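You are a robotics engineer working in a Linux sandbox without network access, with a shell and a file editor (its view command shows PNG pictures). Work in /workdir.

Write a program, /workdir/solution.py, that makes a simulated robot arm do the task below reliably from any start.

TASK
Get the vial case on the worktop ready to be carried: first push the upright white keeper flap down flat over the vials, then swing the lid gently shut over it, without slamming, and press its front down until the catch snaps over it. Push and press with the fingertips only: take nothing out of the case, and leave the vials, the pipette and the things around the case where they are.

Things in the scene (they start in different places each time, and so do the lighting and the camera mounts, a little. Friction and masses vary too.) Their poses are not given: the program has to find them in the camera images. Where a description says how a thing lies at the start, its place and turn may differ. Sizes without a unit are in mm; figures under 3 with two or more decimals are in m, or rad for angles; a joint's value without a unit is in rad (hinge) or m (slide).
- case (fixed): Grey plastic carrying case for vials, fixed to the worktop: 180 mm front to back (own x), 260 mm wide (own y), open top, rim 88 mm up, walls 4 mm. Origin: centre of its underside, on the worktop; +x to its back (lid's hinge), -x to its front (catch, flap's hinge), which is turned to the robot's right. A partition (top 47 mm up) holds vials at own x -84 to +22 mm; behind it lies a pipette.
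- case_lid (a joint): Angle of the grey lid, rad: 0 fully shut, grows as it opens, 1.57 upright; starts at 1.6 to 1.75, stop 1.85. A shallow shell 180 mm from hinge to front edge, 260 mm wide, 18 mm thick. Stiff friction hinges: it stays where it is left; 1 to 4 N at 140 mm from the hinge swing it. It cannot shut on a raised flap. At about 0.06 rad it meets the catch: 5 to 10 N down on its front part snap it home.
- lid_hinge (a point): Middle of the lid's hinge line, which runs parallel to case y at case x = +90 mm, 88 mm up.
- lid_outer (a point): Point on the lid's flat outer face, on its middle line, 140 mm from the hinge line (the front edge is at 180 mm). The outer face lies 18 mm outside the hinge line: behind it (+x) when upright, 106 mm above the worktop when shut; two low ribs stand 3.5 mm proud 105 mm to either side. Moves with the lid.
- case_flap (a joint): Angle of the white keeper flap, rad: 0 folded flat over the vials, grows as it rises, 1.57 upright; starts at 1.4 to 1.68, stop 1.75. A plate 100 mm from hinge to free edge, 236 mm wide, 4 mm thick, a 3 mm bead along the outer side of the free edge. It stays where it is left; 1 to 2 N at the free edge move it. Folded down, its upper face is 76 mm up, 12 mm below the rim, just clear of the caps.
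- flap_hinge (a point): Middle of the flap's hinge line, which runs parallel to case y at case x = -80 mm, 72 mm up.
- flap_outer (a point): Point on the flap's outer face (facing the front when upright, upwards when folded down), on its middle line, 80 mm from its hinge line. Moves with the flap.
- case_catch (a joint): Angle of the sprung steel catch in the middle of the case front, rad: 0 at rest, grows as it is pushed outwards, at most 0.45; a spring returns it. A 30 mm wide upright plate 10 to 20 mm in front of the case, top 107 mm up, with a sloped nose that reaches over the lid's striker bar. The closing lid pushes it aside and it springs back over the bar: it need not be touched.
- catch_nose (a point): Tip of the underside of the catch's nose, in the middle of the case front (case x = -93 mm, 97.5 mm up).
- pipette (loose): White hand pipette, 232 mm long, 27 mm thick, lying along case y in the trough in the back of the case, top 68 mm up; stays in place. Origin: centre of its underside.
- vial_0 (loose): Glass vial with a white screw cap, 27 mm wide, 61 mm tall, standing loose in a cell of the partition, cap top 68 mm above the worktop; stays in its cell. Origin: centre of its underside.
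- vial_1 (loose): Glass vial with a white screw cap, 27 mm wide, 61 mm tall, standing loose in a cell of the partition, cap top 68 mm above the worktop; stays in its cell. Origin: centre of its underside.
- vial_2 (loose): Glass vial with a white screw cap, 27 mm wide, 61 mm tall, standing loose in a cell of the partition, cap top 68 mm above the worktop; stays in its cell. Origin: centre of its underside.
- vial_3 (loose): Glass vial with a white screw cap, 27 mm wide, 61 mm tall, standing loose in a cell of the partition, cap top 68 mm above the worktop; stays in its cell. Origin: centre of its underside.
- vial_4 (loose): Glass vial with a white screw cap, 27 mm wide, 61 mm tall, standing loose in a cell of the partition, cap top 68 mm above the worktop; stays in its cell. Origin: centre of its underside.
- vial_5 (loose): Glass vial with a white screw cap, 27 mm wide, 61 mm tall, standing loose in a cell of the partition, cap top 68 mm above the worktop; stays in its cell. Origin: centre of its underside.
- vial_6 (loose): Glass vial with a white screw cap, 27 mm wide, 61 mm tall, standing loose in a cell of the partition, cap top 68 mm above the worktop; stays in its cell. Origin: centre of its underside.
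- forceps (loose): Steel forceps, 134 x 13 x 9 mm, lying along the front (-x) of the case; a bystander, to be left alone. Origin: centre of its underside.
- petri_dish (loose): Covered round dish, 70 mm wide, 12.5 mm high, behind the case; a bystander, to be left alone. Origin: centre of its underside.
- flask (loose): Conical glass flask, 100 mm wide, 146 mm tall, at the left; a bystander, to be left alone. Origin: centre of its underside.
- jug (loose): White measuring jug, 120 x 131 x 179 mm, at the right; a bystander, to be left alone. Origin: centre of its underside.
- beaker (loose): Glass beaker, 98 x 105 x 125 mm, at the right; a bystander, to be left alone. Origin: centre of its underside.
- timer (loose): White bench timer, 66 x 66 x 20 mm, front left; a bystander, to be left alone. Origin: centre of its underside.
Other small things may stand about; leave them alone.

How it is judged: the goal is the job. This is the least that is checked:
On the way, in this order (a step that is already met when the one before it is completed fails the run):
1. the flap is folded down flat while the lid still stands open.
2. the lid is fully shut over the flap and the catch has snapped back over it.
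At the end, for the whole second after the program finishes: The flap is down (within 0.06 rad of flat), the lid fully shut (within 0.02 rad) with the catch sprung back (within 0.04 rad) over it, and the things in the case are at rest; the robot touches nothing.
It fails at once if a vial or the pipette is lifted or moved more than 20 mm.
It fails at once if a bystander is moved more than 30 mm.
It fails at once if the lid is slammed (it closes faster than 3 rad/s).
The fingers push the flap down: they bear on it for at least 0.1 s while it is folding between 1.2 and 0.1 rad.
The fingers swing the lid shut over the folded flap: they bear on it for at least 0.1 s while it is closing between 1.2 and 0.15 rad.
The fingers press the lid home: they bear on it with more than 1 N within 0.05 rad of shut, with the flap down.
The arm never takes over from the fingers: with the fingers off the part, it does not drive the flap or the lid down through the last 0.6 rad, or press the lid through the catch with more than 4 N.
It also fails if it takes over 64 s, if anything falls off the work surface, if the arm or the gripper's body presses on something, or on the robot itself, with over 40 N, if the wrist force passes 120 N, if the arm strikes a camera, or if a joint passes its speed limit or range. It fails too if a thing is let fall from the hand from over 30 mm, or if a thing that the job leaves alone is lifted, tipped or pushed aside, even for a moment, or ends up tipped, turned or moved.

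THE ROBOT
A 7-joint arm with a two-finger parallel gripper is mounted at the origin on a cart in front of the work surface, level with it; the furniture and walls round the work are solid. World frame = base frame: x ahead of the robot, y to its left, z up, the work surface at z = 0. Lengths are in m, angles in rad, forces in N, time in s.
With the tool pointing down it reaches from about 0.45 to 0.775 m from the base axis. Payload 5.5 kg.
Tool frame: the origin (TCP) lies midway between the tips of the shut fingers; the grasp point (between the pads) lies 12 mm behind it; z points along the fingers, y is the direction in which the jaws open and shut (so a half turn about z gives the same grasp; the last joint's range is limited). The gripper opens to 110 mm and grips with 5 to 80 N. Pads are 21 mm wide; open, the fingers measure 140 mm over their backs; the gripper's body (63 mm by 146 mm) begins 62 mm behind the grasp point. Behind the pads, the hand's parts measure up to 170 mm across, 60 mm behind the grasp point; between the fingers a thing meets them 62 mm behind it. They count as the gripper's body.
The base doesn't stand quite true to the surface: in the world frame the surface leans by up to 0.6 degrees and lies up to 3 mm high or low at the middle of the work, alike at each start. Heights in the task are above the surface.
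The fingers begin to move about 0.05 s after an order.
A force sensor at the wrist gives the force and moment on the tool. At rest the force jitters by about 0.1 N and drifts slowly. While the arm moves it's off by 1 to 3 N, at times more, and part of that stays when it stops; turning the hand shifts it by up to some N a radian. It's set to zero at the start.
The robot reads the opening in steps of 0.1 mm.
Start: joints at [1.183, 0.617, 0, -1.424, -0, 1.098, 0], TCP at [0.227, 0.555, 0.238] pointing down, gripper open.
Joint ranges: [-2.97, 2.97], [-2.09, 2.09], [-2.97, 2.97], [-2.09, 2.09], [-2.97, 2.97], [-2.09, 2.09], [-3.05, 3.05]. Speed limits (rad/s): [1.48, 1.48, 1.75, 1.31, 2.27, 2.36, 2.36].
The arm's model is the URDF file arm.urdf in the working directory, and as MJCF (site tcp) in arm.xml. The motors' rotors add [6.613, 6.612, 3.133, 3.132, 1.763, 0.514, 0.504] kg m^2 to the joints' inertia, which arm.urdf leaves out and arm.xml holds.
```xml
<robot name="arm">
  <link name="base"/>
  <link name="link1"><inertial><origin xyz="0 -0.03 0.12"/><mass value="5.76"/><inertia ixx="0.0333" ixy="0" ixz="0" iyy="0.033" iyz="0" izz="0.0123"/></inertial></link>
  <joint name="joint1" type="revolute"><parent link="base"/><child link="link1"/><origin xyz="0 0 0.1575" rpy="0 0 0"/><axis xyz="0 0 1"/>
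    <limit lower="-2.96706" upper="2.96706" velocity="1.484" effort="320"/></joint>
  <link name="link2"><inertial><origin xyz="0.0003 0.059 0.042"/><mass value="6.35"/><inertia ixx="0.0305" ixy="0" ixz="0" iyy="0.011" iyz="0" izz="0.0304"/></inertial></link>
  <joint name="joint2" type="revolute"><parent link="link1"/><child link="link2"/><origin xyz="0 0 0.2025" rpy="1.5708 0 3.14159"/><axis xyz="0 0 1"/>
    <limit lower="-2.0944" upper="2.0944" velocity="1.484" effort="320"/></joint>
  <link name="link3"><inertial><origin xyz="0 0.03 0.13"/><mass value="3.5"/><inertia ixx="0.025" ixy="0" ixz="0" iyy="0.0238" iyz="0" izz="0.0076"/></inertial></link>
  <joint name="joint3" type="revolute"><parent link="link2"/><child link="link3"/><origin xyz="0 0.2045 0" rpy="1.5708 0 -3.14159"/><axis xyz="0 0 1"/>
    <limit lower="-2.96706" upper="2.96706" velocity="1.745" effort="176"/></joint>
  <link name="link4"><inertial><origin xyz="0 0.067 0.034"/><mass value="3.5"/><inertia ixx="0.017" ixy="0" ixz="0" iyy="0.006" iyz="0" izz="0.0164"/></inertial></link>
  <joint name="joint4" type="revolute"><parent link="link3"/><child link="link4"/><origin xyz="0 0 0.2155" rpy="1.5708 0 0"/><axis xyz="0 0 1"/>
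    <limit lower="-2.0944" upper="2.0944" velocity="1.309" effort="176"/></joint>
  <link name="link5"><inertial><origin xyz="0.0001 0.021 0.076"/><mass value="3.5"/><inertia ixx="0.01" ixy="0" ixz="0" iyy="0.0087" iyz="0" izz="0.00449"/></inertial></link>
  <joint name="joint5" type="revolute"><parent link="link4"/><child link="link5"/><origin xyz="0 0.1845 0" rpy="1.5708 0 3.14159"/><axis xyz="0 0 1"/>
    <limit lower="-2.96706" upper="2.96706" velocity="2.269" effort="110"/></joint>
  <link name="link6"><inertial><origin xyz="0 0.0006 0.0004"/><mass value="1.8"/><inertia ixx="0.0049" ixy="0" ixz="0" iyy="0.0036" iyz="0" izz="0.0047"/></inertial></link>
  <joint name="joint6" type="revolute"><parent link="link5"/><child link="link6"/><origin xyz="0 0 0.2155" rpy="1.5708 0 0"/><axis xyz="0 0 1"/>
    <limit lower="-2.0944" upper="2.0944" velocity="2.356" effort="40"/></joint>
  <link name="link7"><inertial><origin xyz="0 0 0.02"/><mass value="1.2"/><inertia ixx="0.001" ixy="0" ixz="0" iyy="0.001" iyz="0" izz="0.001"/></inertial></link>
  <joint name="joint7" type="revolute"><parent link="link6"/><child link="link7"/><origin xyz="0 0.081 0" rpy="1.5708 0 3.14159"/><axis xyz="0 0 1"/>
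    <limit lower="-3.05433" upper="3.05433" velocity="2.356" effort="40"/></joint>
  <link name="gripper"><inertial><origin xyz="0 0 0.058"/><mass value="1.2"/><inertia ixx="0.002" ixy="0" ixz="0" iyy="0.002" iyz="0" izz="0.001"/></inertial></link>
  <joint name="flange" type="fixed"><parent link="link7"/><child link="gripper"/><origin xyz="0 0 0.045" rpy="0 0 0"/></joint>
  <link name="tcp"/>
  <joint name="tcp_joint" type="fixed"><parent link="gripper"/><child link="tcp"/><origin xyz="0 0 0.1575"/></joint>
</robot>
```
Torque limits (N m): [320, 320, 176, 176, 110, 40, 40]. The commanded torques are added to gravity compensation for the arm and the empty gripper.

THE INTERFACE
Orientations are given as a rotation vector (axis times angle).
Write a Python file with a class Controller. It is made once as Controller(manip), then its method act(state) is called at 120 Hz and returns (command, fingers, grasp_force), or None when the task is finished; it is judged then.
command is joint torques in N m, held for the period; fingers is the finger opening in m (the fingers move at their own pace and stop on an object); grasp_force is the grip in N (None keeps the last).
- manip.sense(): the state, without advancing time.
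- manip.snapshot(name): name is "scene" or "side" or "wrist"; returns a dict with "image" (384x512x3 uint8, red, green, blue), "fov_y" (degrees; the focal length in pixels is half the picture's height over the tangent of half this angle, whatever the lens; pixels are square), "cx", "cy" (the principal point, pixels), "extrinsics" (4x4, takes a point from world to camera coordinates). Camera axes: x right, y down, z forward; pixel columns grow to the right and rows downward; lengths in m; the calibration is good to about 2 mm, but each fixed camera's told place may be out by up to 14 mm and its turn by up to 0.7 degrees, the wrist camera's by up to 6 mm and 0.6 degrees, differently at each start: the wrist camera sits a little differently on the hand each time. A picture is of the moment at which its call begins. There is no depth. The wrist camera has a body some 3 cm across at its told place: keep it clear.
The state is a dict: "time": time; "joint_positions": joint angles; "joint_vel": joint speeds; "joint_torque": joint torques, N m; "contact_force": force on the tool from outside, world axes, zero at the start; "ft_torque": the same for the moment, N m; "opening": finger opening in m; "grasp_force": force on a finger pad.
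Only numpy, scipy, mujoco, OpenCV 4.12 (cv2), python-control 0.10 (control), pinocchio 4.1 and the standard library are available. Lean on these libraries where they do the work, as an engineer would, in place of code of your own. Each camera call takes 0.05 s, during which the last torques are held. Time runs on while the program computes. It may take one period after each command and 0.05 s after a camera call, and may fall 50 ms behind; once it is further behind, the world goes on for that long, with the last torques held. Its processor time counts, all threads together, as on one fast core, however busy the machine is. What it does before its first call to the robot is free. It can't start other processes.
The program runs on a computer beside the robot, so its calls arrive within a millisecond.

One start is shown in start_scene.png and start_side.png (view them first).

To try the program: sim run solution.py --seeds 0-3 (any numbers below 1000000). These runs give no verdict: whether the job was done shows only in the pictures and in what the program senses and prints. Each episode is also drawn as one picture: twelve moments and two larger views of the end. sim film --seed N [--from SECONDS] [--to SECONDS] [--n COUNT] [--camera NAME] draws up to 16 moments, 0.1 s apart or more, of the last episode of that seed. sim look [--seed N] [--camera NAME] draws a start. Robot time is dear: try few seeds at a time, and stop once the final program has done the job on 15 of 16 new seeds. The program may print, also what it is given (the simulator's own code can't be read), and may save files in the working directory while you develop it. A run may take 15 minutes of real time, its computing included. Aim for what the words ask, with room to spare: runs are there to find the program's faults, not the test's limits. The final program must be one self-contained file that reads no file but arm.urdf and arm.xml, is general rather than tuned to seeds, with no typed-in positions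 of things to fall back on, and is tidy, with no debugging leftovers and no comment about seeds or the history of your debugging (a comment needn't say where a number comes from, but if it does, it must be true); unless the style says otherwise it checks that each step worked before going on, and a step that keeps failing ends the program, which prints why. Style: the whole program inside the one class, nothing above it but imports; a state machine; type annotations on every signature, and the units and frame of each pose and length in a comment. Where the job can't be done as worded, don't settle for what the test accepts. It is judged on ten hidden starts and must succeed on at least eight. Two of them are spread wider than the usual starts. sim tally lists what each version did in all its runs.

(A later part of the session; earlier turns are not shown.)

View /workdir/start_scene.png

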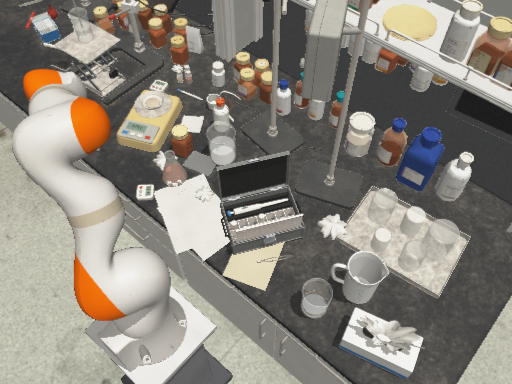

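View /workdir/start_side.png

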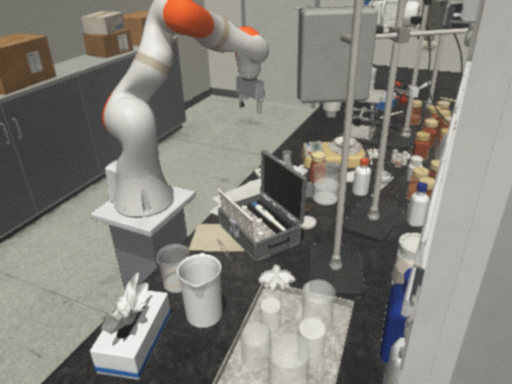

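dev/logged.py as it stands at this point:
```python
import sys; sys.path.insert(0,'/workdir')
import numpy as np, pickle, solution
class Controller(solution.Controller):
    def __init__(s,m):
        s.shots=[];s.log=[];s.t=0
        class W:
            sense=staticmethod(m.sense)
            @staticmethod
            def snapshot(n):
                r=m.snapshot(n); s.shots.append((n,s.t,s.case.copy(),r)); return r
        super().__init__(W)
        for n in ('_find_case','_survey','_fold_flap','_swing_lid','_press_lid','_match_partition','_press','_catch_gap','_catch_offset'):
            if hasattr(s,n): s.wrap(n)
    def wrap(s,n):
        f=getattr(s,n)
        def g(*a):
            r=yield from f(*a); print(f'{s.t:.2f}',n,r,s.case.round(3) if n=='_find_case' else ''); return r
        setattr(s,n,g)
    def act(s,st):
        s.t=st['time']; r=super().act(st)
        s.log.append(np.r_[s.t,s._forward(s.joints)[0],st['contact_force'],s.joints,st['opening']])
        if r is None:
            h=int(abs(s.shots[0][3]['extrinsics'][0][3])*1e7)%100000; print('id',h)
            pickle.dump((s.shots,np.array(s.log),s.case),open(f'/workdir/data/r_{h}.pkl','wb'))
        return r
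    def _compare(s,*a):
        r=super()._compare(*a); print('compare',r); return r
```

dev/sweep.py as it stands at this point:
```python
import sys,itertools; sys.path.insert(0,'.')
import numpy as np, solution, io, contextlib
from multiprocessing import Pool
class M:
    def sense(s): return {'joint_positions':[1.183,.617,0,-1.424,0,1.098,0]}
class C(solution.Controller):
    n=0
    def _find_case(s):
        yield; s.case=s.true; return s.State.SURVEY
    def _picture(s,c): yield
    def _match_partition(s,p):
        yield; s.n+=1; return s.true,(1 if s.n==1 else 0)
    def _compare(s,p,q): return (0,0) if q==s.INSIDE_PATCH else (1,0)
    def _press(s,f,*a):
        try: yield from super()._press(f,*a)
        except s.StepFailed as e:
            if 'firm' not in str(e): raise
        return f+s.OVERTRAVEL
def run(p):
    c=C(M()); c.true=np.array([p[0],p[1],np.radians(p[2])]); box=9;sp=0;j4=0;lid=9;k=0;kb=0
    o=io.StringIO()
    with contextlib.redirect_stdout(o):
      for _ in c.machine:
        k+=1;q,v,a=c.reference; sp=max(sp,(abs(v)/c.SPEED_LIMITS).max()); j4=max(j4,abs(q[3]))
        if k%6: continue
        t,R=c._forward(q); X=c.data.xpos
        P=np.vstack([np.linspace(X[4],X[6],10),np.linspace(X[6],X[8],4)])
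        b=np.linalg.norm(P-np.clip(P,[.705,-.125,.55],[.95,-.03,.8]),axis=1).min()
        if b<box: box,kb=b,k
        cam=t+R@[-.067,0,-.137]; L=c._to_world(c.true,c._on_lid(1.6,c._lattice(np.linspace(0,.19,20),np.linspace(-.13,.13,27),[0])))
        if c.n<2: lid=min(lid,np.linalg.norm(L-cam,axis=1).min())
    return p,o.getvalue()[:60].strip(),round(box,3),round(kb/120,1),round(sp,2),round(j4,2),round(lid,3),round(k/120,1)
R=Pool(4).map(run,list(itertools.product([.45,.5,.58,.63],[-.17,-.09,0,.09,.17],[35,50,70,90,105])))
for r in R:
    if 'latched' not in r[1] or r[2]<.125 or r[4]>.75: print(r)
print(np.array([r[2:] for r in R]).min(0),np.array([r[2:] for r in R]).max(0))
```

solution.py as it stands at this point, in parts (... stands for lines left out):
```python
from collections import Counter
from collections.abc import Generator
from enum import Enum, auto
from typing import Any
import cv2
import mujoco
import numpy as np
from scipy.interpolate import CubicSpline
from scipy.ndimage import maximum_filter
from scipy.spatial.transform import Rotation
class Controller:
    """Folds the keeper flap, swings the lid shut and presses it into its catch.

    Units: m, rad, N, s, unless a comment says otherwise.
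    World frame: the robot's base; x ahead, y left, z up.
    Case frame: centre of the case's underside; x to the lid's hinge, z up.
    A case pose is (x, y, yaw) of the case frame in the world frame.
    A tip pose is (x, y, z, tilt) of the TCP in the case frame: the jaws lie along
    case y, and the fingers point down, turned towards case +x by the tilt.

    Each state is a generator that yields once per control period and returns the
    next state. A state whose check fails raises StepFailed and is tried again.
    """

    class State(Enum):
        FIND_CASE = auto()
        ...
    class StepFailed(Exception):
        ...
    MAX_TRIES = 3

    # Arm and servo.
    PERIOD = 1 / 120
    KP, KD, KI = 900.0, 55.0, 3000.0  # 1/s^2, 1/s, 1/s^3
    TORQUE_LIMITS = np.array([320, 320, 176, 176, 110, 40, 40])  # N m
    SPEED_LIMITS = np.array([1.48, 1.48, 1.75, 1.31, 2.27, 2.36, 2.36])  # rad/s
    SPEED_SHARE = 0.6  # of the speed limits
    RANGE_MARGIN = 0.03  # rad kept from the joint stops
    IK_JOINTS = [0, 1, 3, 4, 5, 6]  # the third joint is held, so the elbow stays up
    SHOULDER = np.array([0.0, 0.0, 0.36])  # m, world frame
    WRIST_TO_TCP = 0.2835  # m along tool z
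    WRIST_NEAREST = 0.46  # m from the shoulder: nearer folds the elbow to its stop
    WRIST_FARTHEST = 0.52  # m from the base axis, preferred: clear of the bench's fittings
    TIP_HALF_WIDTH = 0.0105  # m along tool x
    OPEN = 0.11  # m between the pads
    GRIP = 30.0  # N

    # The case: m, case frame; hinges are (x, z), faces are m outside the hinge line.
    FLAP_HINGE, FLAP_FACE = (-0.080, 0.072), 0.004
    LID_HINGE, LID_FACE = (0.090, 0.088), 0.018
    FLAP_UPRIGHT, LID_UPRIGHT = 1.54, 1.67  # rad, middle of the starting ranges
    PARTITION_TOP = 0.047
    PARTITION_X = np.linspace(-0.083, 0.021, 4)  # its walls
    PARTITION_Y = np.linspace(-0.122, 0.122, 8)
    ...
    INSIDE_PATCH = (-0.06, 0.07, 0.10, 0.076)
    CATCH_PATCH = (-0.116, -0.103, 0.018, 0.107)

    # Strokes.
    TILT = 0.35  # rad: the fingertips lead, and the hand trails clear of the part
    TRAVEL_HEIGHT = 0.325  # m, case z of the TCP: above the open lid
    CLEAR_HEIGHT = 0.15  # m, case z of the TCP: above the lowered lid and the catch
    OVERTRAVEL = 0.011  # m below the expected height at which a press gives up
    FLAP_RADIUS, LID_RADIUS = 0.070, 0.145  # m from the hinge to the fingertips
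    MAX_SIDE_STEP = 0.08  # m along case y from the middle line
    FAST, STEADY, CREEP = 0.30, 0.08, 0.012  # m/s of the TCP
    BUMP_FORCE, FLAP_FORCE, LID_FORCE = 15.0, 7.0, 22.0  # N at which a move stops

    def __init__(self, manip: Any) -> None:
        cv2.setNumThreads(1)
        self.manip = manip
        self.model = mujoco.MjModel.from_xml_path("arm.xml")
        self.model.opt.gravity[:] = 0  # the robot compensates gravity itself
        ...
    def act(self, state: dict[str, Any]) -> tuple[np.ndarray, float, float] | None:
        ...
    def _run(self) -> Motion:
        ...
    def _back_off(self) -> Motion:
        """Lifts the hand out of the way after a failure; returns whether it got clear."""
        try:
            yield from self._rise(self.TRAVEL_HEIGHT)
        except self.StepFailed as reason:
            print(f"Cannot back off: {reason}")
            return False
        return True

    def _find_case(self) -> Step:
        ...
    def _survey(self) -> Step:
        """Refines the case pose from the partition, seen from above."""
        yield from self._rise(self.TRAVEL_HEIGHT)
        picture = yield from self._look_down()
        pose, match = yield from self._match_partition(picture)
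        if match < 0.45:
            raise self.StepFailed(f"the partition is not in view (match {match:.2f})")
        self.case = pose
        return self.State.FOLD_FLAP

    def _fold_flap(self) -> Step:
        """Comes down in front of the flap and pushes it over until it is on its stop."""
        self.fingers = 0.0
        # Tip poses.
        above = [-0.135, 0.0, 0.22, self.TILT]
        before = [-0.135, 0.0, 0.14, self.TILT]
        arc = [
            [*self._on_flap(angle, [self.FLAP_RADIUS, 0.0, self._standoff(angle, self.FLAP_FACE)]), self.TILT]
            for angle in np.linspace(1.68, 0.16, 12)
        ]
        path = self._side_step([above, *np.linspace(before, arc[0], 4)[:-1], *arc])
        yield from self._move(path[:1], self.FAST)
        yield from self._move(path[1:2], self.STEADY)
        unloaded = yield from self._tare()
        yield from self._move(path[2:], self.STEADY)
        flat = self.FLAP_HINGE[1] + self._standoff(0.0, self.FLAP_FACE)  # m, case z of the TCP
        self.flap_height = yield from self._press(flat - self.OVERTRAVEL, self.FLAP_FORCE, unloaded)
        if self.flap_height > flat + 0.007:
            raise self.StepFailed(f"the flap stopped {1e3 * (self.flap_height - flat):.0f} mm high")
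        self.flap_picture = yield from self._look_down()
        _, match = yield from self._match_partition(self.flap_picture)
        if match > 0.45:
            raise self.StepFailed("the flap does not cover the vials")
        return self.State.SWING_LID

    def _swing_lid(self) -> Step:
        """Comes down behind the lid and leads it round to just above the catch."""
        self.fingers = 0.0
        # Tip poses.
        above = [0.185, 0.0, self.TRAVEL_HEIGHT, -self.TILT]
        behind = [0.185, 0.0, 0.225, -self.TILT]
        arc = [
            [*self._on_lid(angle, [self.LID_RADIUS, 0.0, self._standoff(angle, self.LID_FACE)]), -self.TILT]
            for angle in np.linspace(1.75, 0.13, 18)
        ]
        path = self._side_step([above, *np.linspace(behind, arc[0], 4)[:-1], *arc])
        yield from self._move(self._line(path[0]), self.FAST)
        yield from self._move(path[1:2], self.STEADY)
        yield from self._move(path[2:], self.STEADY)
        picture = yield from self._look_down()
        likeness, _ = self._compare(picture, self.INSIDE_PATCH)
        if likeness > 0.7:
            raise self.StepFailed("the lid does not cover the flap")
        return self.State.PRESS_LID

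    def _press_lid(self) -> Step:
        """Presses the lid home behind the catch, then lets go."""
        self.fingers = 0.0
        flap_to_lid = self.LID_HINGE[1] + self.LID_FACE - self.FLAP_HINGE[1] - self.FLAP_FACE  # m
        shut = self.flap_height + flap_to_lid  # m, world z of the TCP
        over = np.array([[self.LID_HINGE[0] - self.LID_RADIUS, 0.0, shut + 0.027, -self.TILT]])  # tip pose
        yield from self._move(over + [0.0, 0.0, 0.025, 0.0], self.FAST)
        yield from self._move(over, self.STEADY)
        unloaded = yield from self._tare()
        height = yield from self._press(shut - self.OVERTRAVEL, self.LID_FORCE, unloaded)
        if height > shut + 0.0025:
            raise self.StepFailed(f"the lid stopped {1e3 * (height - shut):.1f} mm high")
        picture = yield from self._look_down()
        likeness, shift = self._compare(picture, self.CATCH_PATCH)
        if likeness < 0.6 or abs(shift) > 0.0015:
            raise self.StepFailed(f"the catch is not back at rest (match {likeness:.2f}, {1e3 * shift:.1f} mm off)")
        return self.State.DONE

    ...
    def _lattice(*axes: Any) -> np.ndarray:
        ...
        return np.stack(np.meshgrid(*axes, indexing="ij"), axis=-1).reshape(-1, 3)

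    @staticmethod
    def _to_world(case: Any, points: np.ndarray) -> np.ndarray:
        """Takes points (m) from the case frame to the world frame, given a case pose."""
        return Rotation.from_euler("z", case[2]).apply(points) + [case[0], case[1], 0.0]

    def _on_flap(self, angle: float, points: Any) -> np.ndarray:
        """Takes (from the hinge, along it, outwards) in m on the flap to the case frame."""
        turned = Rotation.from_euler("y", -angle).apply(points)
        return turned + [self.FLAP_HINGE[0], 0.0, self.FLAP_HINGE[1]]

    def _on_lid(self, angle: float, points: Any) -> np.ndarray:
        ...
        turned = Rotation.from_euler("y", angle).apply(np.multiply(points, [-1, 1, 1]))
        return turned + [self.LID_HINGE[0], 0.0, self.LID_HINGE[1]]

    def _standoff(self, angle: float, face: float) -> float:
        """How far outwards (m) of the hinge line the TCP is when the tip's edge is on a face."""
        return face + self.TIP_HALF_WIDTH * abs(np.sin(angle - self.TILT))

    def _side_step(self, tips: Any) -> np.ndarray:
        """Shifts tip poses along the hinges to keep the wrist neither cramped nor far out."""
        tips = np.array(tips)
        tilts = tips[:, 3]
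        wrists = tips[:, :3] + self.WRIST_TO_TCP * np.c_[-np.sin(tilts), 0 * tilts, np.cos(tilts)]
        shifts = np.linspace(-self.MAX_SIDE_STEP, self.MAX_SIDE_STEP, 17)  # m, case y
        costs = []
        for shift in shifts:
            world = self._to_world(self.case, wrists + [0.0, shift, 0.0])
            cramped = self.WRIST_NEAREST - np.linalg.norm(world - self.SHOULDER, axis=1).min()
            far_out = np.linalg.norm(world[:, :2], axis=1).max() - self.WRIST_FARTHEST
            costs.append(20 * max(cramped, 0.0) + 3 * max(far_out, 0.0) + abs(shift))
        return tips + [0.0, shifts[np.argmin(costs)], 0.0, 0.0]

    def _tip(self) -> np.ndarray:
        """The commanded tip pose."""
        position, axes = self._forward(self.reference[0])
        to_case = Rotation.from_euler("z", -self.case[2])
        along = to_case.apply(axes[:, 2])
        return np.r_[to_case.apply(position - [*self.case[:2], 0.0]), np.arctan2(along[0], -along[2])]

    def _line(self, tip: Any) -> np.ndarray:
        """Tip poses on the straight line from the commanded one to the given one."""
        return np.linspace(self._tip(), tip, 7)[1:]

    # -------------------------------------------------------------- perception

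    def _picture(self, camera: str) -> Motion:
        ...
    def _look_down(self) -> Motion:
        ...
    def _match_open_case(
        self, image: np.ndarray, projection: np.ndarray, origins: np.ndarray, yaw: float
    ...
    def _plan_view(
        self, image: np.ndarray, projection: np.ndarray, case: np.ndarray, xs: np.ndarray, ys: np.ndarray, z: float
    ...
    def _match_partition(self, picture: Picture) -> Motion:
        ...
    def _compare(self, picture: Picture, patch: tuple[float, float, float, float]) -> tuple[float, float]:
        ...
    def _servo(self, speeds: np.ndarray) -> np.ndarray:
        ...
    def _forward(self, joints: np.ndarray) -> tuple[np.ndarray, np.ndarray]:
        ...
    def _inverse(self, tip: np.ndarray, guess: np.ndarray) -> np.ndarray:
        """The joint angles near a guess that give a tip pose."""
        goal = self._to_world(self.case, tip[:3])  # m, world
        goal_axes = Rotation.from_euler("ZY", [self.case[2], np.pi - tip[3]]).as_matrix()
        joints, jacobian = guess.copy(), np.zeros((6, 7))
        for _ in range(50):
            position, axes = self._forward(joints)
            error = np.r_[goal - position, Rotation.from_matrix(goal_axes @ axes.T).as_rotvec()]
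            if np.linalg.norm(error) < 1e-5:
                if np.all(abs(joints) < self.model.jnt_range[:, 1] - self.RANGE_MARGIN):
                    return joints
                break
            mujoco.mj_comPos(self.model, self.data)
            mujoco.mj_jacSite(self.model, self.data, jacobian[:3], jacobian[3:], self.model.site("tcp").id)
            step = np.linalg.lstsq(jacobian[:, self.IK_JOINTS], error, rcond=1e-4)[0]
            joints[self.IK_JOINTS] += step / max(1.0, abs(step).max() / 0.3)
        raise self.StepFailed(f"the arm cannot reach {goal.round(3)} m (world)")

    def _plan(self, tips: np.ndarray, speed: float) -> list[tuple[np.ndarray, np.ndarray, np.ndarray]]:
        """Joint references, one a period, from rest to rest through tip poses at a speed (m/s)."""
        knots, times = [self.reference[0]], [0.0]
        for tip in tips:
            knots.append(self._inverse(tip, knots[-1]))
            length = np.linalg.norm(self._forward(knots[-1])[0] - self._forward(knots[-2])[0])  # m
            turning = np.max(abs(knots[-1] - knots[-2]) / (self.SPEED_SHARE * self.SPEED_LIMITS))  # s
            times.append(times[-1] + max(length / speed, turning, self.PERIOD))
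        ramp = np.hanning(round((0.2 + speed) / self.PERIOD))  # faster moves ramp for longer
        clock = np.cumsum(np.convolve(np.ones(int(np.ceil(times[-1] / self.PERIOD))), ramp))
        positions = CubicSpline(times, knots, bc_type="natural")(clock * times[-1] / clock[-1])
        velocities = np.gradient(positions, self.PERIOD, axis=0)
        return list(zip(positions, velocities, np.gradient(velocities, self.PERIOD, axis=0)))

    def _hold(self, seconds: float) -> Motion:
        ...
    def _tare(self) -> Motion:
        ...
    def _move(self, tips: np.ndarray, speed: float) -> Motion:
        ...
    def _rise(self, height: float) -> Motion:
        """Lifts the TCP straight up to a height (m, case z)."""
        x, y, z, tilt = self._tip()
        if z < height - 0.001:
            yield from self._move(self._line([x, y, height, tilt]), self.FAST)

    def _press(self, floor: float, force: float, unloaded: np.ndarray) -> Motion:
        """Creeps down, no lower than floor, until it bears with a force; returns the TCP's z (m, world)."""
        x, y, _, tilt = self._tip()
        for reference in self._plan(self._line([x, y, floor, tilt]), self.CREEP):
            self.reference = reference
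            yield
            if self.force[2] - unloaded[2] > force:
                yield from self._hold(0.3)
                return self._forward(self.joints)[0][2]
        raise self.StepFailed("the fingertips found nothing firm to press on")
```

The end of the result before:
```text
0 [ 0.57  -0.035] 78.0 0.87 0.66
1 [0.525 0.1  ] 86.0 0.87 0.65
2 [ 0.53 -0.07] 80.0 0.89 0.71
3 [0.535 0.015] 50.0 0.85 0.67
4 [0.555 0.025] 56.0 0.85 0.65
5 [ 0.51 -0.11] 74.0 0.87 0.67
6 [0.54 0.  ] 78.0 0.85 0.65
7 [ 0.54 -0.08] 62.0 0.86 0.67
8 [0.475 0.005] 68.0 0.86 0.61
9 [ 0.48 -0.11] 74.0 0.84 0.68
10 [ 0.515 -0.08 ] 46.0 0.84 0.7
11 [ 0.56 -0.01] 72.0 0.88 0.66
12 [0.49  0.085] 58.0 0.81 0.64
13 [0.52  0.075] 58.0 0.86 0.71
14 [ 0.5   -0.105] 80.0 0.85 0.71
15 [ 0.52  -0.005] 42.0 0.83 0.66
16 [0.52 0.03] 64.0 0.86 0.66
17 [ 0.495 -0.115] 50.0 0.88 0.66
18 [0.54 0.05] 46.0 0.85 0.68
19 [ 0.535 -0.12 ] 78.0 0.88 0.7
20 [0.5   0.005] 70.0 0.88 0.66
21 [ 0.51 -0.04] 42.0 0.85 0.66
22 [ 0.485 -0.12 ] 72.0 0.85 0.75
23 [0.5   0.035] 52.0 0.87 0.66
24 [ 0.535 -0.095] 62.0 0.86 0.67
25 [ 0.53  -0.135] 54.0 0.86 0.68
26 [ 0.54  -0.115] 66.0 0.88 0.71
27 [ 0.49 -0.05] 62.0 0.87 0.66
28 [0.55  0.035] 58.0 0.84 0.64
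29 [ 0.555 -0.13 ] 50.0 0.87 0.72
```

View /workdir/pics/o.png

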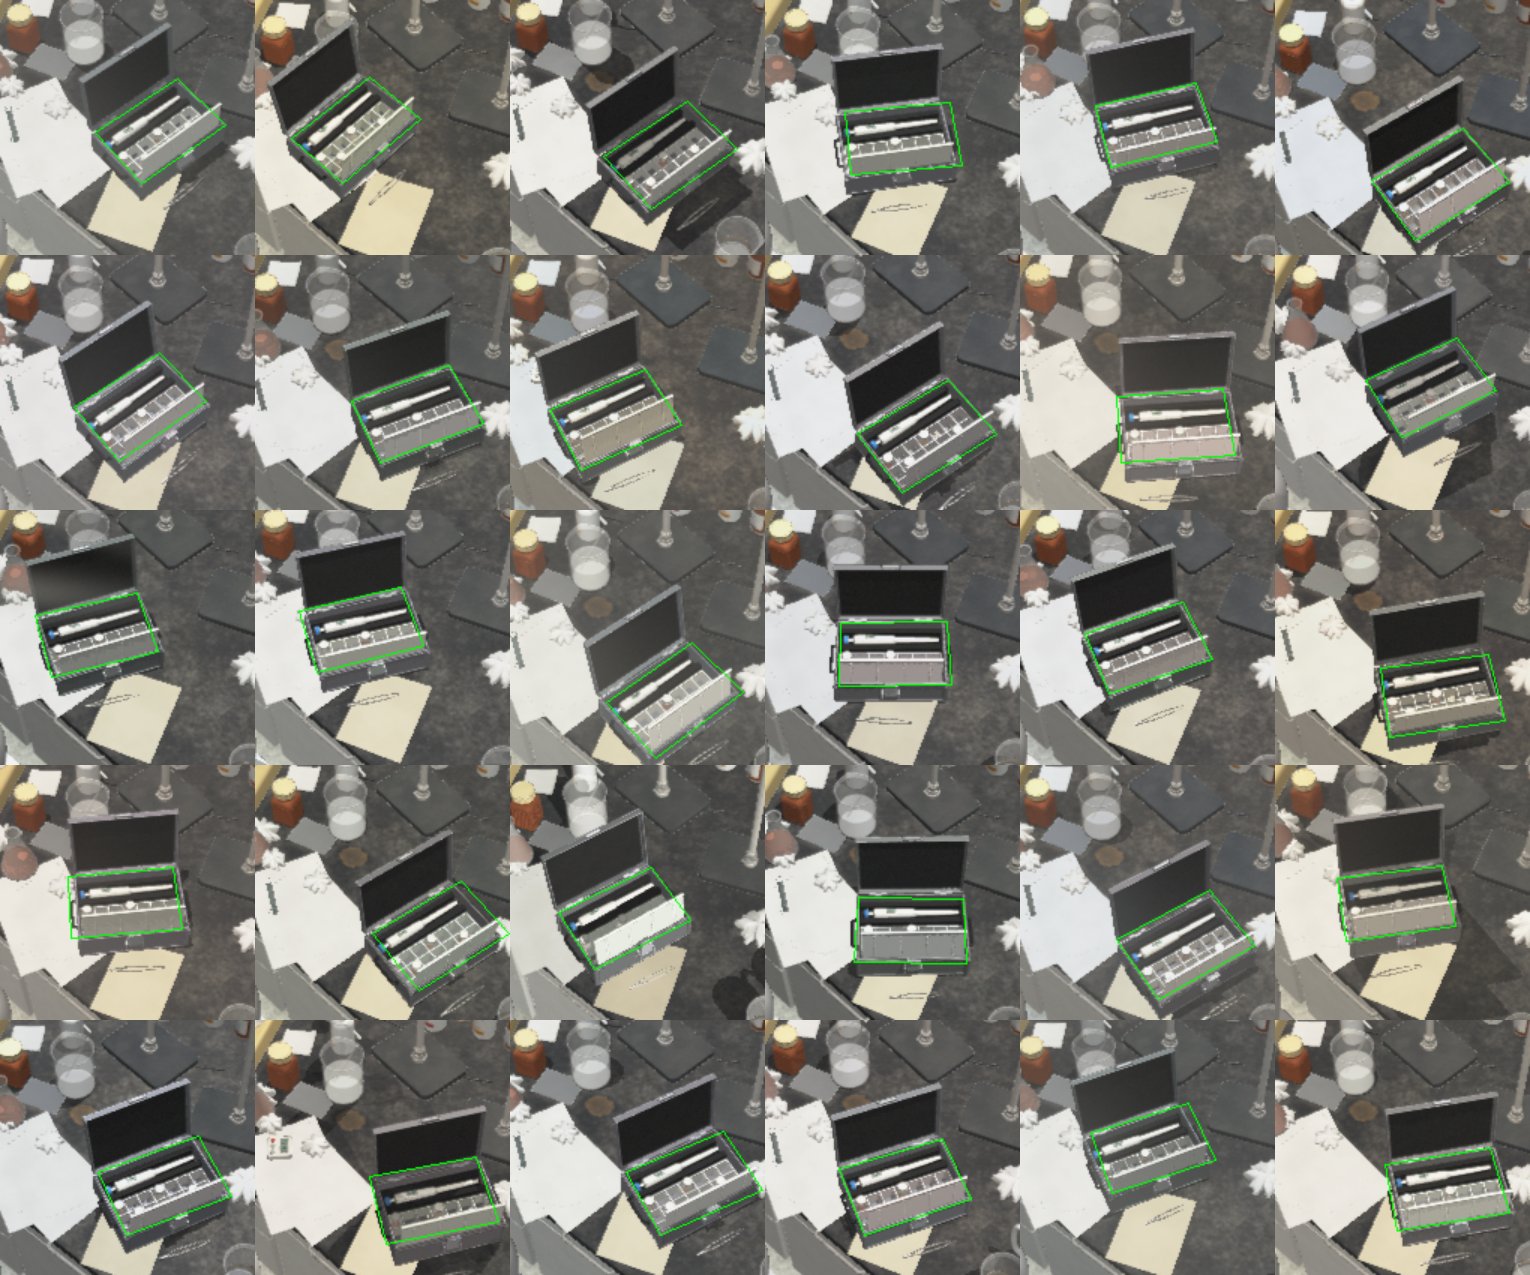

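```bash
cd /workdir; python - <<'E'
s=open('solution.py').read()
def rep(a,b):
    global s
    assert s.count(a)==1,a
    s=s.replace(a,b)
rep("""    A tip pose is (x, y, z, tilt) of the TCP in the case frame: the jaws lie along
    case y, and the fingers point down, turned towards case +x by the tilt.
""","""    A tip pose is (x, y, z, tilt, lean) of the TCP in the case frame. With no tilt or
    lean the fingers point down and the jaws lie along case y; tilt points the
    fingers towards case +x, and lean swings the wrist towards case +y.
""")
a=s.index("    def _side_step"); b=s.index("    def _line(")
s=s[:a]+'''    def _side_step(self, stroke: Any) -> np.ndarray:
        """Turns (x, y, z, tilt) rows into tip poses with the wrist neither cramped nor far out.

        The stroke is shifted along the hinges. If that is not enough the hand also
        leans the same way, and straightens up by the end of the stroke.
        """
        x, y, z, tilt = np.transpose(stroke)
        fade = np.cos(np.linspace(0.0, np.pi / 2, len(x)))
        options, costs = [], []
        for offset in np.linspace(-self.MAX_WRIST_STEP, self.MAX_WRIST_STEP, 41):  # m, case y
            shift = np.clip(offset, -self.MAX_TIP_STEP, self.MAX_TIP_STEP)
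            lean = fade * np.arcsin((offset - shift) / self.WRIST_TO_TCP)
            tips = np.c_[x, y + shift, z, tilt, lean]
            to_wrist = np.c_[-np.sin(tilt) * np.cos(lean), np.sin(lean), np.cos(tilt) * np.cos(lean)]
            wrists = self._to_world(self.case, tips[:, :3] + self.WRIST_TO_TCP * to_wrist)  # m, world
            cramped = self.WRIST_NEAREST - np.linalg.norm(wrists - self.SHOULDER, axis=1).min()
            far_out = wrists[:, 0].max() - self.WRIST_FARTHEST
            options.append(tips)
            costs.append(30 * max(cramped, 0.0) + 5 * max(far_out, 0.0) + abs(offset))
        return options[np.argmin(costs)]

    def _tip(self) -> np.ndarray:
        """The commanded tip pose."""
        position, axes = self._forward(self.reference[0])
        to_case = Rotation.from_euler("z", -self.case[2])
        along = to_case.apply(axes[:, 2])
        tilt, lean = np.arctan2(along[0], -along[2]), -np.arcsin(along[1])
        return np.r_[to_case.apply(position - [*self.case[:2], 0.0]), tilt, lean]

'''+s[b:]
rep("    MAX_SIDE_STEP = 0.08  #","    MAX_TIP_STEP, MAX_WRIST_STEP = 0.075, 0.20  #")
rep("WRIST_FARTHEST = 0.52  # m from the base axis, preferred: clear of the bench's fittings","WRIST_FARTHEST = 0.54  # m, world x, preferred: keeps the arm away from the bench's fittings")
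rep("15.0, 7.0, 22.0","15.0, 8.0, 22.0")
rep("""        yield from self._rise(self.TRAVEL_HEIGHT)
        picture =""","""        raised = np.array([[*self._tip()[:2], self.TRAVEL_HEIGHT, 0.0, 0.0]])  # tip pose
        yield from self._move(raised, self.FAST)
        picture =""")
s=s.replace("        # Tip poses.\n","        # (x, y, z, tilt) of the TCP: m and rad, case frame.\n")
rep("above = [0.185, 0.0, self.TRAVEL_HEIGHT, -self.TILT]","above = [0.185, 0.0, self.TRAVEL_HEIGHT, 0.0]")
rep("behind = [0.185, 0.0, 0.225, -self.TILT]","behind = [0.175, 0.0, 0.225, -0.7 * self.TILT]")
rep("""        yield from self._move(path[1:2], self.STEADY)
        yield from self._move(path[2:], self.STEADY)
        picture""","""        yield from self._move(self._line(path[1]), self.STEADY)
        yield from self._move(path[2:], self.STEADY)
        picture""")
rep("self._move(path[1:2], self.STEADY)","self._move(self._line(path[1]), self.STEADY)")
rep("shut + 0.027, -self.TILT]])","shut + 0.027, -self.TILT, 0.0]])")
rep("[0.0, 0.0, 0.025, 0.0]","[0.0, 0.0, 0.025, 0.0, 0.0]")
rep("x, y, z, tilt = self._tip()","x, y, z, tilt, lean = self._tip()")
rep("[x, y, height, tilt]","[x, y, height, tilt, lean]")
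rep("x, y, _, tilt = self._tip()","x, y, _, tilt, lean = self._tip()")
rep("[x, y, floor, tilt]","[x, y, floor, tilt, lean]")
rep("""        knots, times = [self.reference[0]], [0.0]
""","""        joint_speeds = self.SPEED_LIMITS * self.SPEED_SHARE * np.sqrt(speed / self.FAST)  # rad/s
        knots, times = [self.reference[0]], [0.0]
""")
rep("(self.SPEED_SHARE * self.SPEED_LIMITS))  # s","joint_speeds)  # s")
rep("0.6  # of the speed limits","0.55  # of the speed limits, in fast moves")
open('solution.py','w').write(s)

s=open('dev/sweep.py').read()
rep("[.45,.5,.58,.63],[-.17,-.09,0,.09,.17],[35,50,70,90,105]","[.445,.47,.52,.57,.595],[-.2,-.14,-.02,.1,.16],[30,41,64,87,98]")
rep("        if b<box","        b=min(b,np.linalg.norm(P-[.79,-.08,.52],axis=1).min()-.03,*[np.linalg.norm(P[:,:2]-w,axis=1).min()-.01 for w in([.847,-.097],[.895,.23])])\n        if b<box")
rep("r[4]>.75","r[4]>.75 or r[6]<.06")
open('dev/sweep.py','w').write(s)
E
python dev/sweep.py | sed 's/np.float64//g'
```

```text
((0.445, -0.2, 30), 'The flap is down and the lid is latched.', (0.1), 15.8, (0.55), (1.95), (0.09), 28.9)
((0.445, -0.2, 41), 'The flap is down and the lid is latched.', (0.122), 15.6, (0.55), (1.94), (0.09), 28.8)
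((0.445, -0.2, 98), 'The flap is down and the lid is latched.', (0.116), 3.1, (0.55), (1.94), (0.09), 29.2)
((0.445, -0.14, 30), 'The flap is down and the lid is latched.', (0.11), 15.6, (0.55), (2.04), (0.09), 28.8)
((0.445, -0.02, 30), 'FOLD_FLAP failed, try 1: the arm cannot reach [ 0.366 -0.152', (0.254), 3.0, (0.55), (1.97), (0.2), 4.0)
((0.445, -0.02, 41), 'FOLD_FLAP failed, try 1: the arm cannot reach [ 0.392 -0.165', (0.252), 2.9, (0.53), (1.95), (0.199), 3.8)
((0.445, 0.1, 30), 'FOLD_FLAP failed, try 1: the arm cannot reach [ 0.366 -0.032', (0.309), 2.9, (0.55), (2.05), (0.204), 3.6)
((0.445, 0.1, 41), 'FOLD_FLAP failed, try 1: the arm cannot reach [ 0.392 -0.045', (0.285), 2.9, (0.53), (1.98), (0.2), 3.5)
((0.445, 0.16, 30), 'FOLD_FLAP failed, try 1: the arm cannot reach [0.366 0.028 0', (0.335), 2.9, (0.55), (2.05), (0.203), 3.4)
((0.445, 0.16, 41), 'FOLD_FLAP failed, try 1: the arm cannot reach [0.392 0.015 0', (0.309), 2.8, (0.53), (1.99), (0.201), 3.3)
((0.47, -0.2, 30), 'The flap is down and the lid is latched.', (0.077), 15.7, (0.56), (1.93), (0.09), 28.9)
((0.47, -0.2, 41), 'The flap is down and the lid is latched.', (0.119), 15.5, (0.54), (1.95), (0.09), 28.8)
((0.47, -0.2, 87), 'The flap is down and the lid is latched.', (0.118), 3.0, (0.55), (1.84), (0.09), 28.8)
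((0.47, -0.2, 98), 'The flap is down and the lid is latched.', (0.103), 3.2, (0.55), (1.93), (0.09), 29.4)
((0.47, -0.14, 30), 'The flap is down and the lid is latched.', (0.104), 15.4, (0.55), (1.99), (0.09), 28.9)
((0.47, -0.02, 30), 'FOLD_FLAP failed, try 1: the arm cannot reach [ 0.391 -0.152', (0.25), 3.0, (0.55), (1.94), (0.199), 4.0)
((0.47, -0.02, 41), 'FOLD_FLAP failed, try 1: the arm cannot reach [ 0.417 -0.165', (0.252), 2.9, (0.53), (2.03), (0.199), 9.2)
((0.47, 0.1, 30), 'FOLD_FLAP failed, try 1: the arm cannot reach [ 0.391 -0.032', (0.291), 3.0, (0.55), (1.99), (0.2), 3.6)
((0.47, 0.1, 41), 'FOLD_FLAP failed, try 1: the arm cannot reach [ 0.417 -0.045', (0.279), 2.9, (0.53), (1.94), (0.199), 3.5)
((0.47, 0.16, 30), 'FOLD_FLAP failed, try 1: the arm cannot reach [0.391 0.028 0', (0.314), 3.0, (0.55), (1.99), (0.201), 3.4)
((0.47, 0.16, 41), 'FOLD_FLAP failed, try 1: the arm cannot reach [0.417 0.015 0', (0.3), 2.9, (0.53), (1.95), (0.199), 3.3)
((0.52, -0.2, 30), 'The flap is down and the lid is latched.', (0.031), 15.6, (0.55), (1.95), (0.09), 29.0)
((0.52, -0.2, 41), 'The flap is down and the lid is latched.', (0.074), 15.4, (0.53), (1.85), (0.09), 28.8)
((0.52, -0.2, 87), 'The flap is down and the lid is latched.', (0.091), 3.1, (0.55), (1.69), (0.09), 28.8)
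((0.52, -0.2, 98), 'The flap is down and the lid is latched.', (0.074), 3.3, (0.56), (1.81), (0.09), 29.5)
((0.52, -0.14, 30), 'The flap is down and the lid is latched.', (0.072), 15.2, (0.55), (1.93), (0.09), 29.0)
((0.52, -0.14, 41), 'The flap is down and the lid is latched.', (0.113), 14.9, (0.55), (1.94), (0.09), 28.6)
((0.52, -0.14, 87), 'The flap is down and the lid is latched.', (0.113), 3.1, (0.54), (1.73), (0.09), 28.6)
((0.52, -0.14, 98), 'The flap is down and the lid is latched.', (0.095), 3.2, (0.55), (1.79), (0.09), 29.0)
((0.52, -0.02, 30), 'FOLD_FLAP failed, try 1: the arm cannot reach [ 0.441 -0.152', (0.26), 3.0, (0.55), (2.04), (0.199), 9.3)
((0.52, 0.1, 30), 'FOLD_FLAP failed, try 1: the arm cannot reach [ 0.441 -0.032', (0.298), 3.0, (0.55), (1.95), (0.204), 3.5)
((0.52, 0.1, 41), 'FOLD_FLAP failed, try 1: the arm cannot reach [ 0.467 -0.045', (0.286), 2.9, (0.53), (2.04), (0.199), 8.8)
((0.52, 0.16, 30), 'FOLD_FLAP failed, try 1: the arm cannot reach [0.441 0.028 0', (0.325), 3.2, (0.55), (1.94), (0.21), 3.2)
((0.52, 0.16, 41), 'FOLD_FLAP failed, try 1: the arm cannot reach [0.467 0.015 0', (0.304), 3.1, (0.53), (1.91), (0.2), 3.2)
((0.57, -0.2, 30), 'The flap is down and the lid is latched.', (0.0), 15.2, (0.55), (1.87), (0.09), 29.1)
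((0.57, -0.2, 41), 'The flap is down and the lid is latched.', (0.035), 15.2, (0.55), (1.73), (0.09), 28.9)
((0.57, -0.2, 64), 'The flap is down and the lid is latched.', (0.102), 3.1, (0.53), (1.71), (0.09), 28.9)
((0.57, -0.2, 87), 'The flap is down and the lid is latched.', (0.079), 3.1, (0.54), (1.69), (0.09), 28.9)
((0.57, -0.2, 98), 'The flap is down and the lid is latched.', (0.071), 3.3, (0.56), (1.75), (0.09), 29.1)
((0.57, -0.14, 30), 'The flap is down and the lid is latched.', (0.043), 14.2, (0.56), (1.95), (0.09), 29.0)
((0.57, -0.14, 41), 'The flap is down and the lid is latched.', (0.076), 13.9, (0.56), (1.85), (0.09), 28.7)
((0.57, -0.14, 64), 'The flap is down and the lid is latched.', (0.124), 3.1, (0.52), (1.74), (0.09), 28.7)
((0.57, -0.14, 87), 'The flap is down and the lid is latched.', (0.101), 3.1, (0.54), (1.73), (0.09), 28.6)
((0.57, -0.14, 98), 'The flap is down and the lid is latched.', (0.092), 3.2, (0.54), (1.73), (0.09), 28.8)
((0.57, 0.1, 30), 'FOLD_FLAP failed, try 1: the arm cannot reach [ 0.491 -0.032', (0.258), 3.8, (0.55), (2.03), (0.206), 9.0)
((0.57, 0.16, 30), 'FOLD_FLAP failed, try 1: the arm cannot reach [0.491 0.028 0', (0.274), 5.2, (0.55), (2.05), (0.212), 8.8)
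((0.595, -0.2, 30), 'The flap is down and the lid is latched.', (0.0), 14.4, (0.55), (1.81), (0.09), 29.3)
((0.595, -0.2, 41), 'The flap is down and the lid is latched.', (0.019), 14.8, (0.56), (1.67), (0.09), 28.9)
((0.595, -0.2, 64), 'The flap is down and the lid is latched.', (0.087), 3.2, (0.52), (1.63), (0.09), 28.9)
((0.595, -0.2, 87), 'The flap is down and the lid is latched.', (0.077), 3.1, (0.54), (1.67), (0.09), 29.0)
((0.595, -0.2, 98), 'The flap is down and the lid is latched.', (0.069), 3.3, (0.55), (1.74), (0.09), 29.2)
((0.595, -0.14, 30), 'The flap is down and the lid is latched.', (0.026), 14.2, (0.55), (1.92), (0.09), 29.2)
((0.595, -0.14, 41), 'The flap is down and the lid is latched.', (0.056), 13.9, (0.55), (1.79), (0.09), 28.8)
((0.595, -0.14, 64), 'The flap is down and the lid is latched.', (0.108), 3.1, (0.51), (1.66), (0.09), 28.7)
((0.595, -0.14, 87), 'The flap is down and the lid is latched.', (0.098), 3.1, (0.54), (1.72), (0.09), 28.7)
((0.595, -0.14, 98), 'The flap is down and the lid is latched.', (0.091), 3.2, (0.54), (1.72), (0.09), 28.9)
((0.595, -0.02, 30), 'The flap is down and the lid is latched.', (0.114), 13.6, (0.55), (1.93), (0.09), 29.5)
((0.595, -0.02, 64), 'The flap is down and the lid is latched.', (0.124), 21.7, (0.49), (1.72), (0.09), 28.4)
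((0.595, 0.1, 30), 'SWING_LID failed, try 1: the arm cannot reach [0.712 0.254 0', (0.169), 14.7, (0.55), (2.01), (0.09), 15.9)
((0.595, 0.16, 30), 'SWING_LID failed, try 1: the arm cannot reach [0.718 0.317 0', (0.215), 11.3, (0.55), (2.03), (0.09), 12.1)
((0.595, 0.16, 41), 'SWING_LID failed, try 1: the arm cannot reach [0.68  0.334 0', (0.2), 11.2, (0.55), (1.94), (0.09), 15.5)
[0.   2.8  0.49 1.63 0.09 3.2 ] [ 0.335 27.6    0.56   2.06   0.212 29.5  ]
```

```bash
cd /workdir; python - <<'E'
s=open('solution.py').read()
def rep(a,b):
    global s
    assert s.count(a)==1,a
    s=s.replace(a,b)
rep('"ZY", [self.case[2], np.pi - tip[3]]','"ZYX", [self.case[2], np.pi - tip[3], tip[4]]')
rep("""        raised = np.array([[*self._tip()[:2], self.TRAVEL_HEIGHT, 0.0, 0.0]])  # tip pose
        yield from self._move(raised, self.FAST)
""","""        position, _ = self._forward(self.reference[0])  # m, world
        x, y, _ = self._to_case(position * self.SWING_RADIUS / np.hypot(*position[:2]))  # m, case frame
        yield from self._move(np.array([[x, y, self.TRAVEL_HEIGHT, 0.0, 0.0]]), self.FAST)
""")
rep("    TIP_HALF_WIDTH =","    SWING_RADIUS = 0.46  # m from the base axis: the hand is drawn in before it swings round\n    TIP_HALF_WIDTH =")
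rep("    def _on_flap(",'''    def _to_case(self, point: np.ndarray) -> np.ndarray:
        """Takes a point (m) from the world frame to the case frame."""
        return Rotation.from_euler("z", -self.case[2]).apply(point - [self.case[0], self.case[1], 0.0])

    def _on_flap(''')
rep("""        to_case = Rotation.from_euler("z", -self.case[2])
        along = to_case.apply(axes[:, 2])
        tilt, lean = np.arctan2(along[0], -along[2]), -np.arcsin(along[1])
        return np.r_[to_case.apply(position - [*self.case[:2], 0.0]), tilt, lean]
""","""        along = Rotation.from_euler("z", -self.case[2]).apply(axes[:, 2])  # the fingers, case axes
        return np.r_[self._to_case(position), np.arctan2(along[0], -along[2]), -np.arcsin(along[1])]
""")
open('solution.py','w').write(s)
E
python dev/sweep.py | sed 's/np.float64//g'
```

```text
((0.445, -0.2, 41), 'The flap is down and the lid is latched.', (0.122), 15.4, (0.55), (1.94), (0.09), 28.6)
((0.445, -0.14, 30), 'The flap is down and the lid is latched.', (0.11), 15.2, (0.55), (1.95), (0.09), 28.6)
((0.445, -0.02, 30), 'FOLD_FLAP failed, try 1: the arm cannot reach [ 0.366 -0.152', (0.288), 2.9, (0.55), (2.03), (0.188), 9.1)
((0.445, 0.1, 30), 'FOLD_FLAP failed, try 1: the arm cannot reach [ 0.366 -0.032', (0.292), 2.8, (0.55), (1.94), (0.181), 3.5)
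((0.445, 0.1, 41), 'FOLD_FLAP failed, try 1: the arm cannot reach [ 0.392 -0.045', (0.298), 2.9, (0.54), (2.04), (0.187), 8.8)
((0.445, 0.16, 30), 'FOLD_FLAP failed, try 1: the arm cannot reach [0.366 0.028 0', (0.294), 2.8, (0.55), (1.94), (0.185), 3.3)
((0.445, 0.16, 41), 'FOLD_FLAP failed, try 1: the arm cannot reach [0.483 0.094 0', (0.298), 3.6, (0.55), (2.06), (0.189), 14.2)
((0.47, 0.1, 30), 'FOLD_FLAP failed, try 1: the arm cannot reach [ 0.391 -0.032', (0.294), 2.9, (0.54), (2.03), (0.192), 8.8)
((0.47, 0.16, 30), 'FOLD_FLAP failed, try 1: the arm cannot reach [0.391 0.028 0', (0.299), 3.1, (0.55), (1.94), (0.2), 3.2)
((0.52, -0.2, 98), 'The flap is down and the lid is latched.', (0.107), 3.4, (0.56), (1.81), (0.09), 29.4)
((0.57, -0.2, 30), 'The flap is down and the lid is latched.', (0.092), 13.9, (0.55), (1.87), (0.09), 28.7)
((0.57, -0.2, 87), 'The flap is down and the lid is latched.', (0.114), 3.4, (0.54), (1.76), (0.09), 28.9)
((0.57, -0.2, 98), 'The flap is down and the lid is latched.', (0.104), 3.4, (0.56), (1.76), (0.09), 29.0)
((0.57, -0.14, 30), 'The flap is down and the lid is latched.', (0.121), 13.6, (0.56), (1.95), (0.09), 28.6)
((0.57, -0.14, 98), 'The flap is down and the lid is latched.', (0.124), 3.3, (0.54), (1.76), (0.09), 28.6)
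((0.595, -0.2, 30), 'The flap is down and the lid is latched.', (0.074), 13.9, (0.55), (1.81), (0.09), 28.7)
((0.595, -0.2, 41), 'The flap is down and the lid is latched.', (0.108), 13.9, (0.53), (1.76), (0.09), 28.8)
((0.595, -0.2, 64), 'The flap is down and the lid is latched.', (0.121), 3.4, (0.52), (1.76), (0.09), 28.9)
((0.595, -0.2, 87), 'The flap is down and the lid is latched.', (0.111), 3.4, (0.54), (1.76), (0.09), 28.9)
((0.595, -0.2, 98), 'The flap is down and the lid is latched.', (0.106), 3.4, (0.54), (1.76), (0.09), 29.0)
((0.595, -0.14, 30), 'The flap is down and the lid is latched.', (0.101), 13.6, (0.55), (1.92), (0.09), 28.6)
((0.595, -0.02, 64), 'The flap is down and the lid is latched.', (0.124), 21.7, (0.53), (1.76), (0.09), 28.3)
((0.595, 0.16, 30), 'SWING_LID failed, try 1: the arm cannot reach [0.713 0.315 0', (0.215), 11.2, (0.55), (1.95), (0.09), 15.8)
[0.074 2.8   0.5   1.76  0.09  3.2  ] [ 0.299 27.8    0.57   2.06   0.2   30.5  ]
```

```bash
cd /workdir; sed -i 's/\[-0.135, 0.0/[-0.127, 0.0/' solution.py; for s in 29 18 25; do sim run dev/logged.py --seeds $s | sed 's/np.float..//g'; done
```

```text
seed 29: ran (30.72 s)
  peaks (forces smoothed over 0.04 s; joint_speed as a share of its limit): {'wrist_N': 29.01, 'joint_speed': 0.56}
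  printed:
    1.08 _find_case State.SURVEY [ 0.555 -0.13   0.873]
    5.43 _match_partition (array([ 0.54280051, -0.12607285,  0.90058989]), (0.80250025)) 
    5.43 _survey State.FOLD_FLAP 
    11.43 _press 0.07741995264203833 
    13.77 _match_partition (array([ 0.5458395 , -0.12465349,  0.90058989]), (0.1647631)) 
    13.77 _fold_flap State.SWING_LID 
    compare ((0.09192421), (-0.0045000000000000005))
    22.62 _swing_lid State.PRESS_LID 
    27.39 _press 0.10709419746409879 
    compare ((0.9954267), (0.0))
    29.37 _press_lid State.DONE 
    The flap is down and the lid is latched.
    id 36418
seed 29 drawn, picture: /workdir/pics/film_35_29.png
1 run
seed 18: ran (30.38 s)
  peaks (forces smoothed over 0.04 s; joint_speed as a share of its limit): {'wrist_N': 29.31, 'joint_speed': 0.56}
  printed:
    1.08 _find_case State.SURVEY [0.54  0.05  0.803]
    4.88 _match_partition (array([0.53532765, 0.03598504, 0.83077672]), (0.75727427)) 
    4.88 _survey State.FOLD_FLAP 
    10.97 _press 0.07715958865110592 
    13.33 _match_partition (array([0.53735056, 0.0382004 , 0.83077672]), (0.14431447)) 
    13.33 _fold_flap State.SWING_LID 
    compare ((0.01903361), (0.0005))
    22.23 _swing_lid State.PRESS_LID 
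    27.02 _press 0.10713672212124112 
    compare ((0.99402076), (0.0))
    29.03 _press_lid State.DONE 
    The flap is down and the lid is latched.
    id 44940
seed 18 drawn, picture: /workdir/pics/film_36_18.png
1 run
seed 25: ran (30.66 s)
  peaks (forces smoothed over 0.04 s; joint_speed as a share of its limit): {'wrist_N': 29.37, 'joint_speed': 0.55}
  printed:
    1.08 _find_case State.SURVEY [ 0.53  -0.135  0.942]
    5.43 _match_partition (array([ 0.53540767, -0.13491599,  0.99832833]), (0.70999724)) 
    5.43 _survey State.FOLD_FLAP 
    11.42 _press 0.07745527958695772 
    13.76 _match_partition (array([ 0.53748109, -0.1344677 ,  0.99832833]), (0.1837891)) 
    13.76 _fold_flap State.SWING_LID 
    compare ((0.04025742), (0.008))
    22.57 _swing_lid State.PRESS_LID 
    27.33 _press 0.10708589870217392 
    compare ((0.9977743), (0.0))
    29.31 _press_lid State.DONE 
    The flap is down and the lid is latched.
    id 52721
seed 25 drawn, picture: /workdir/pics/film_37_25.png
1 run
```

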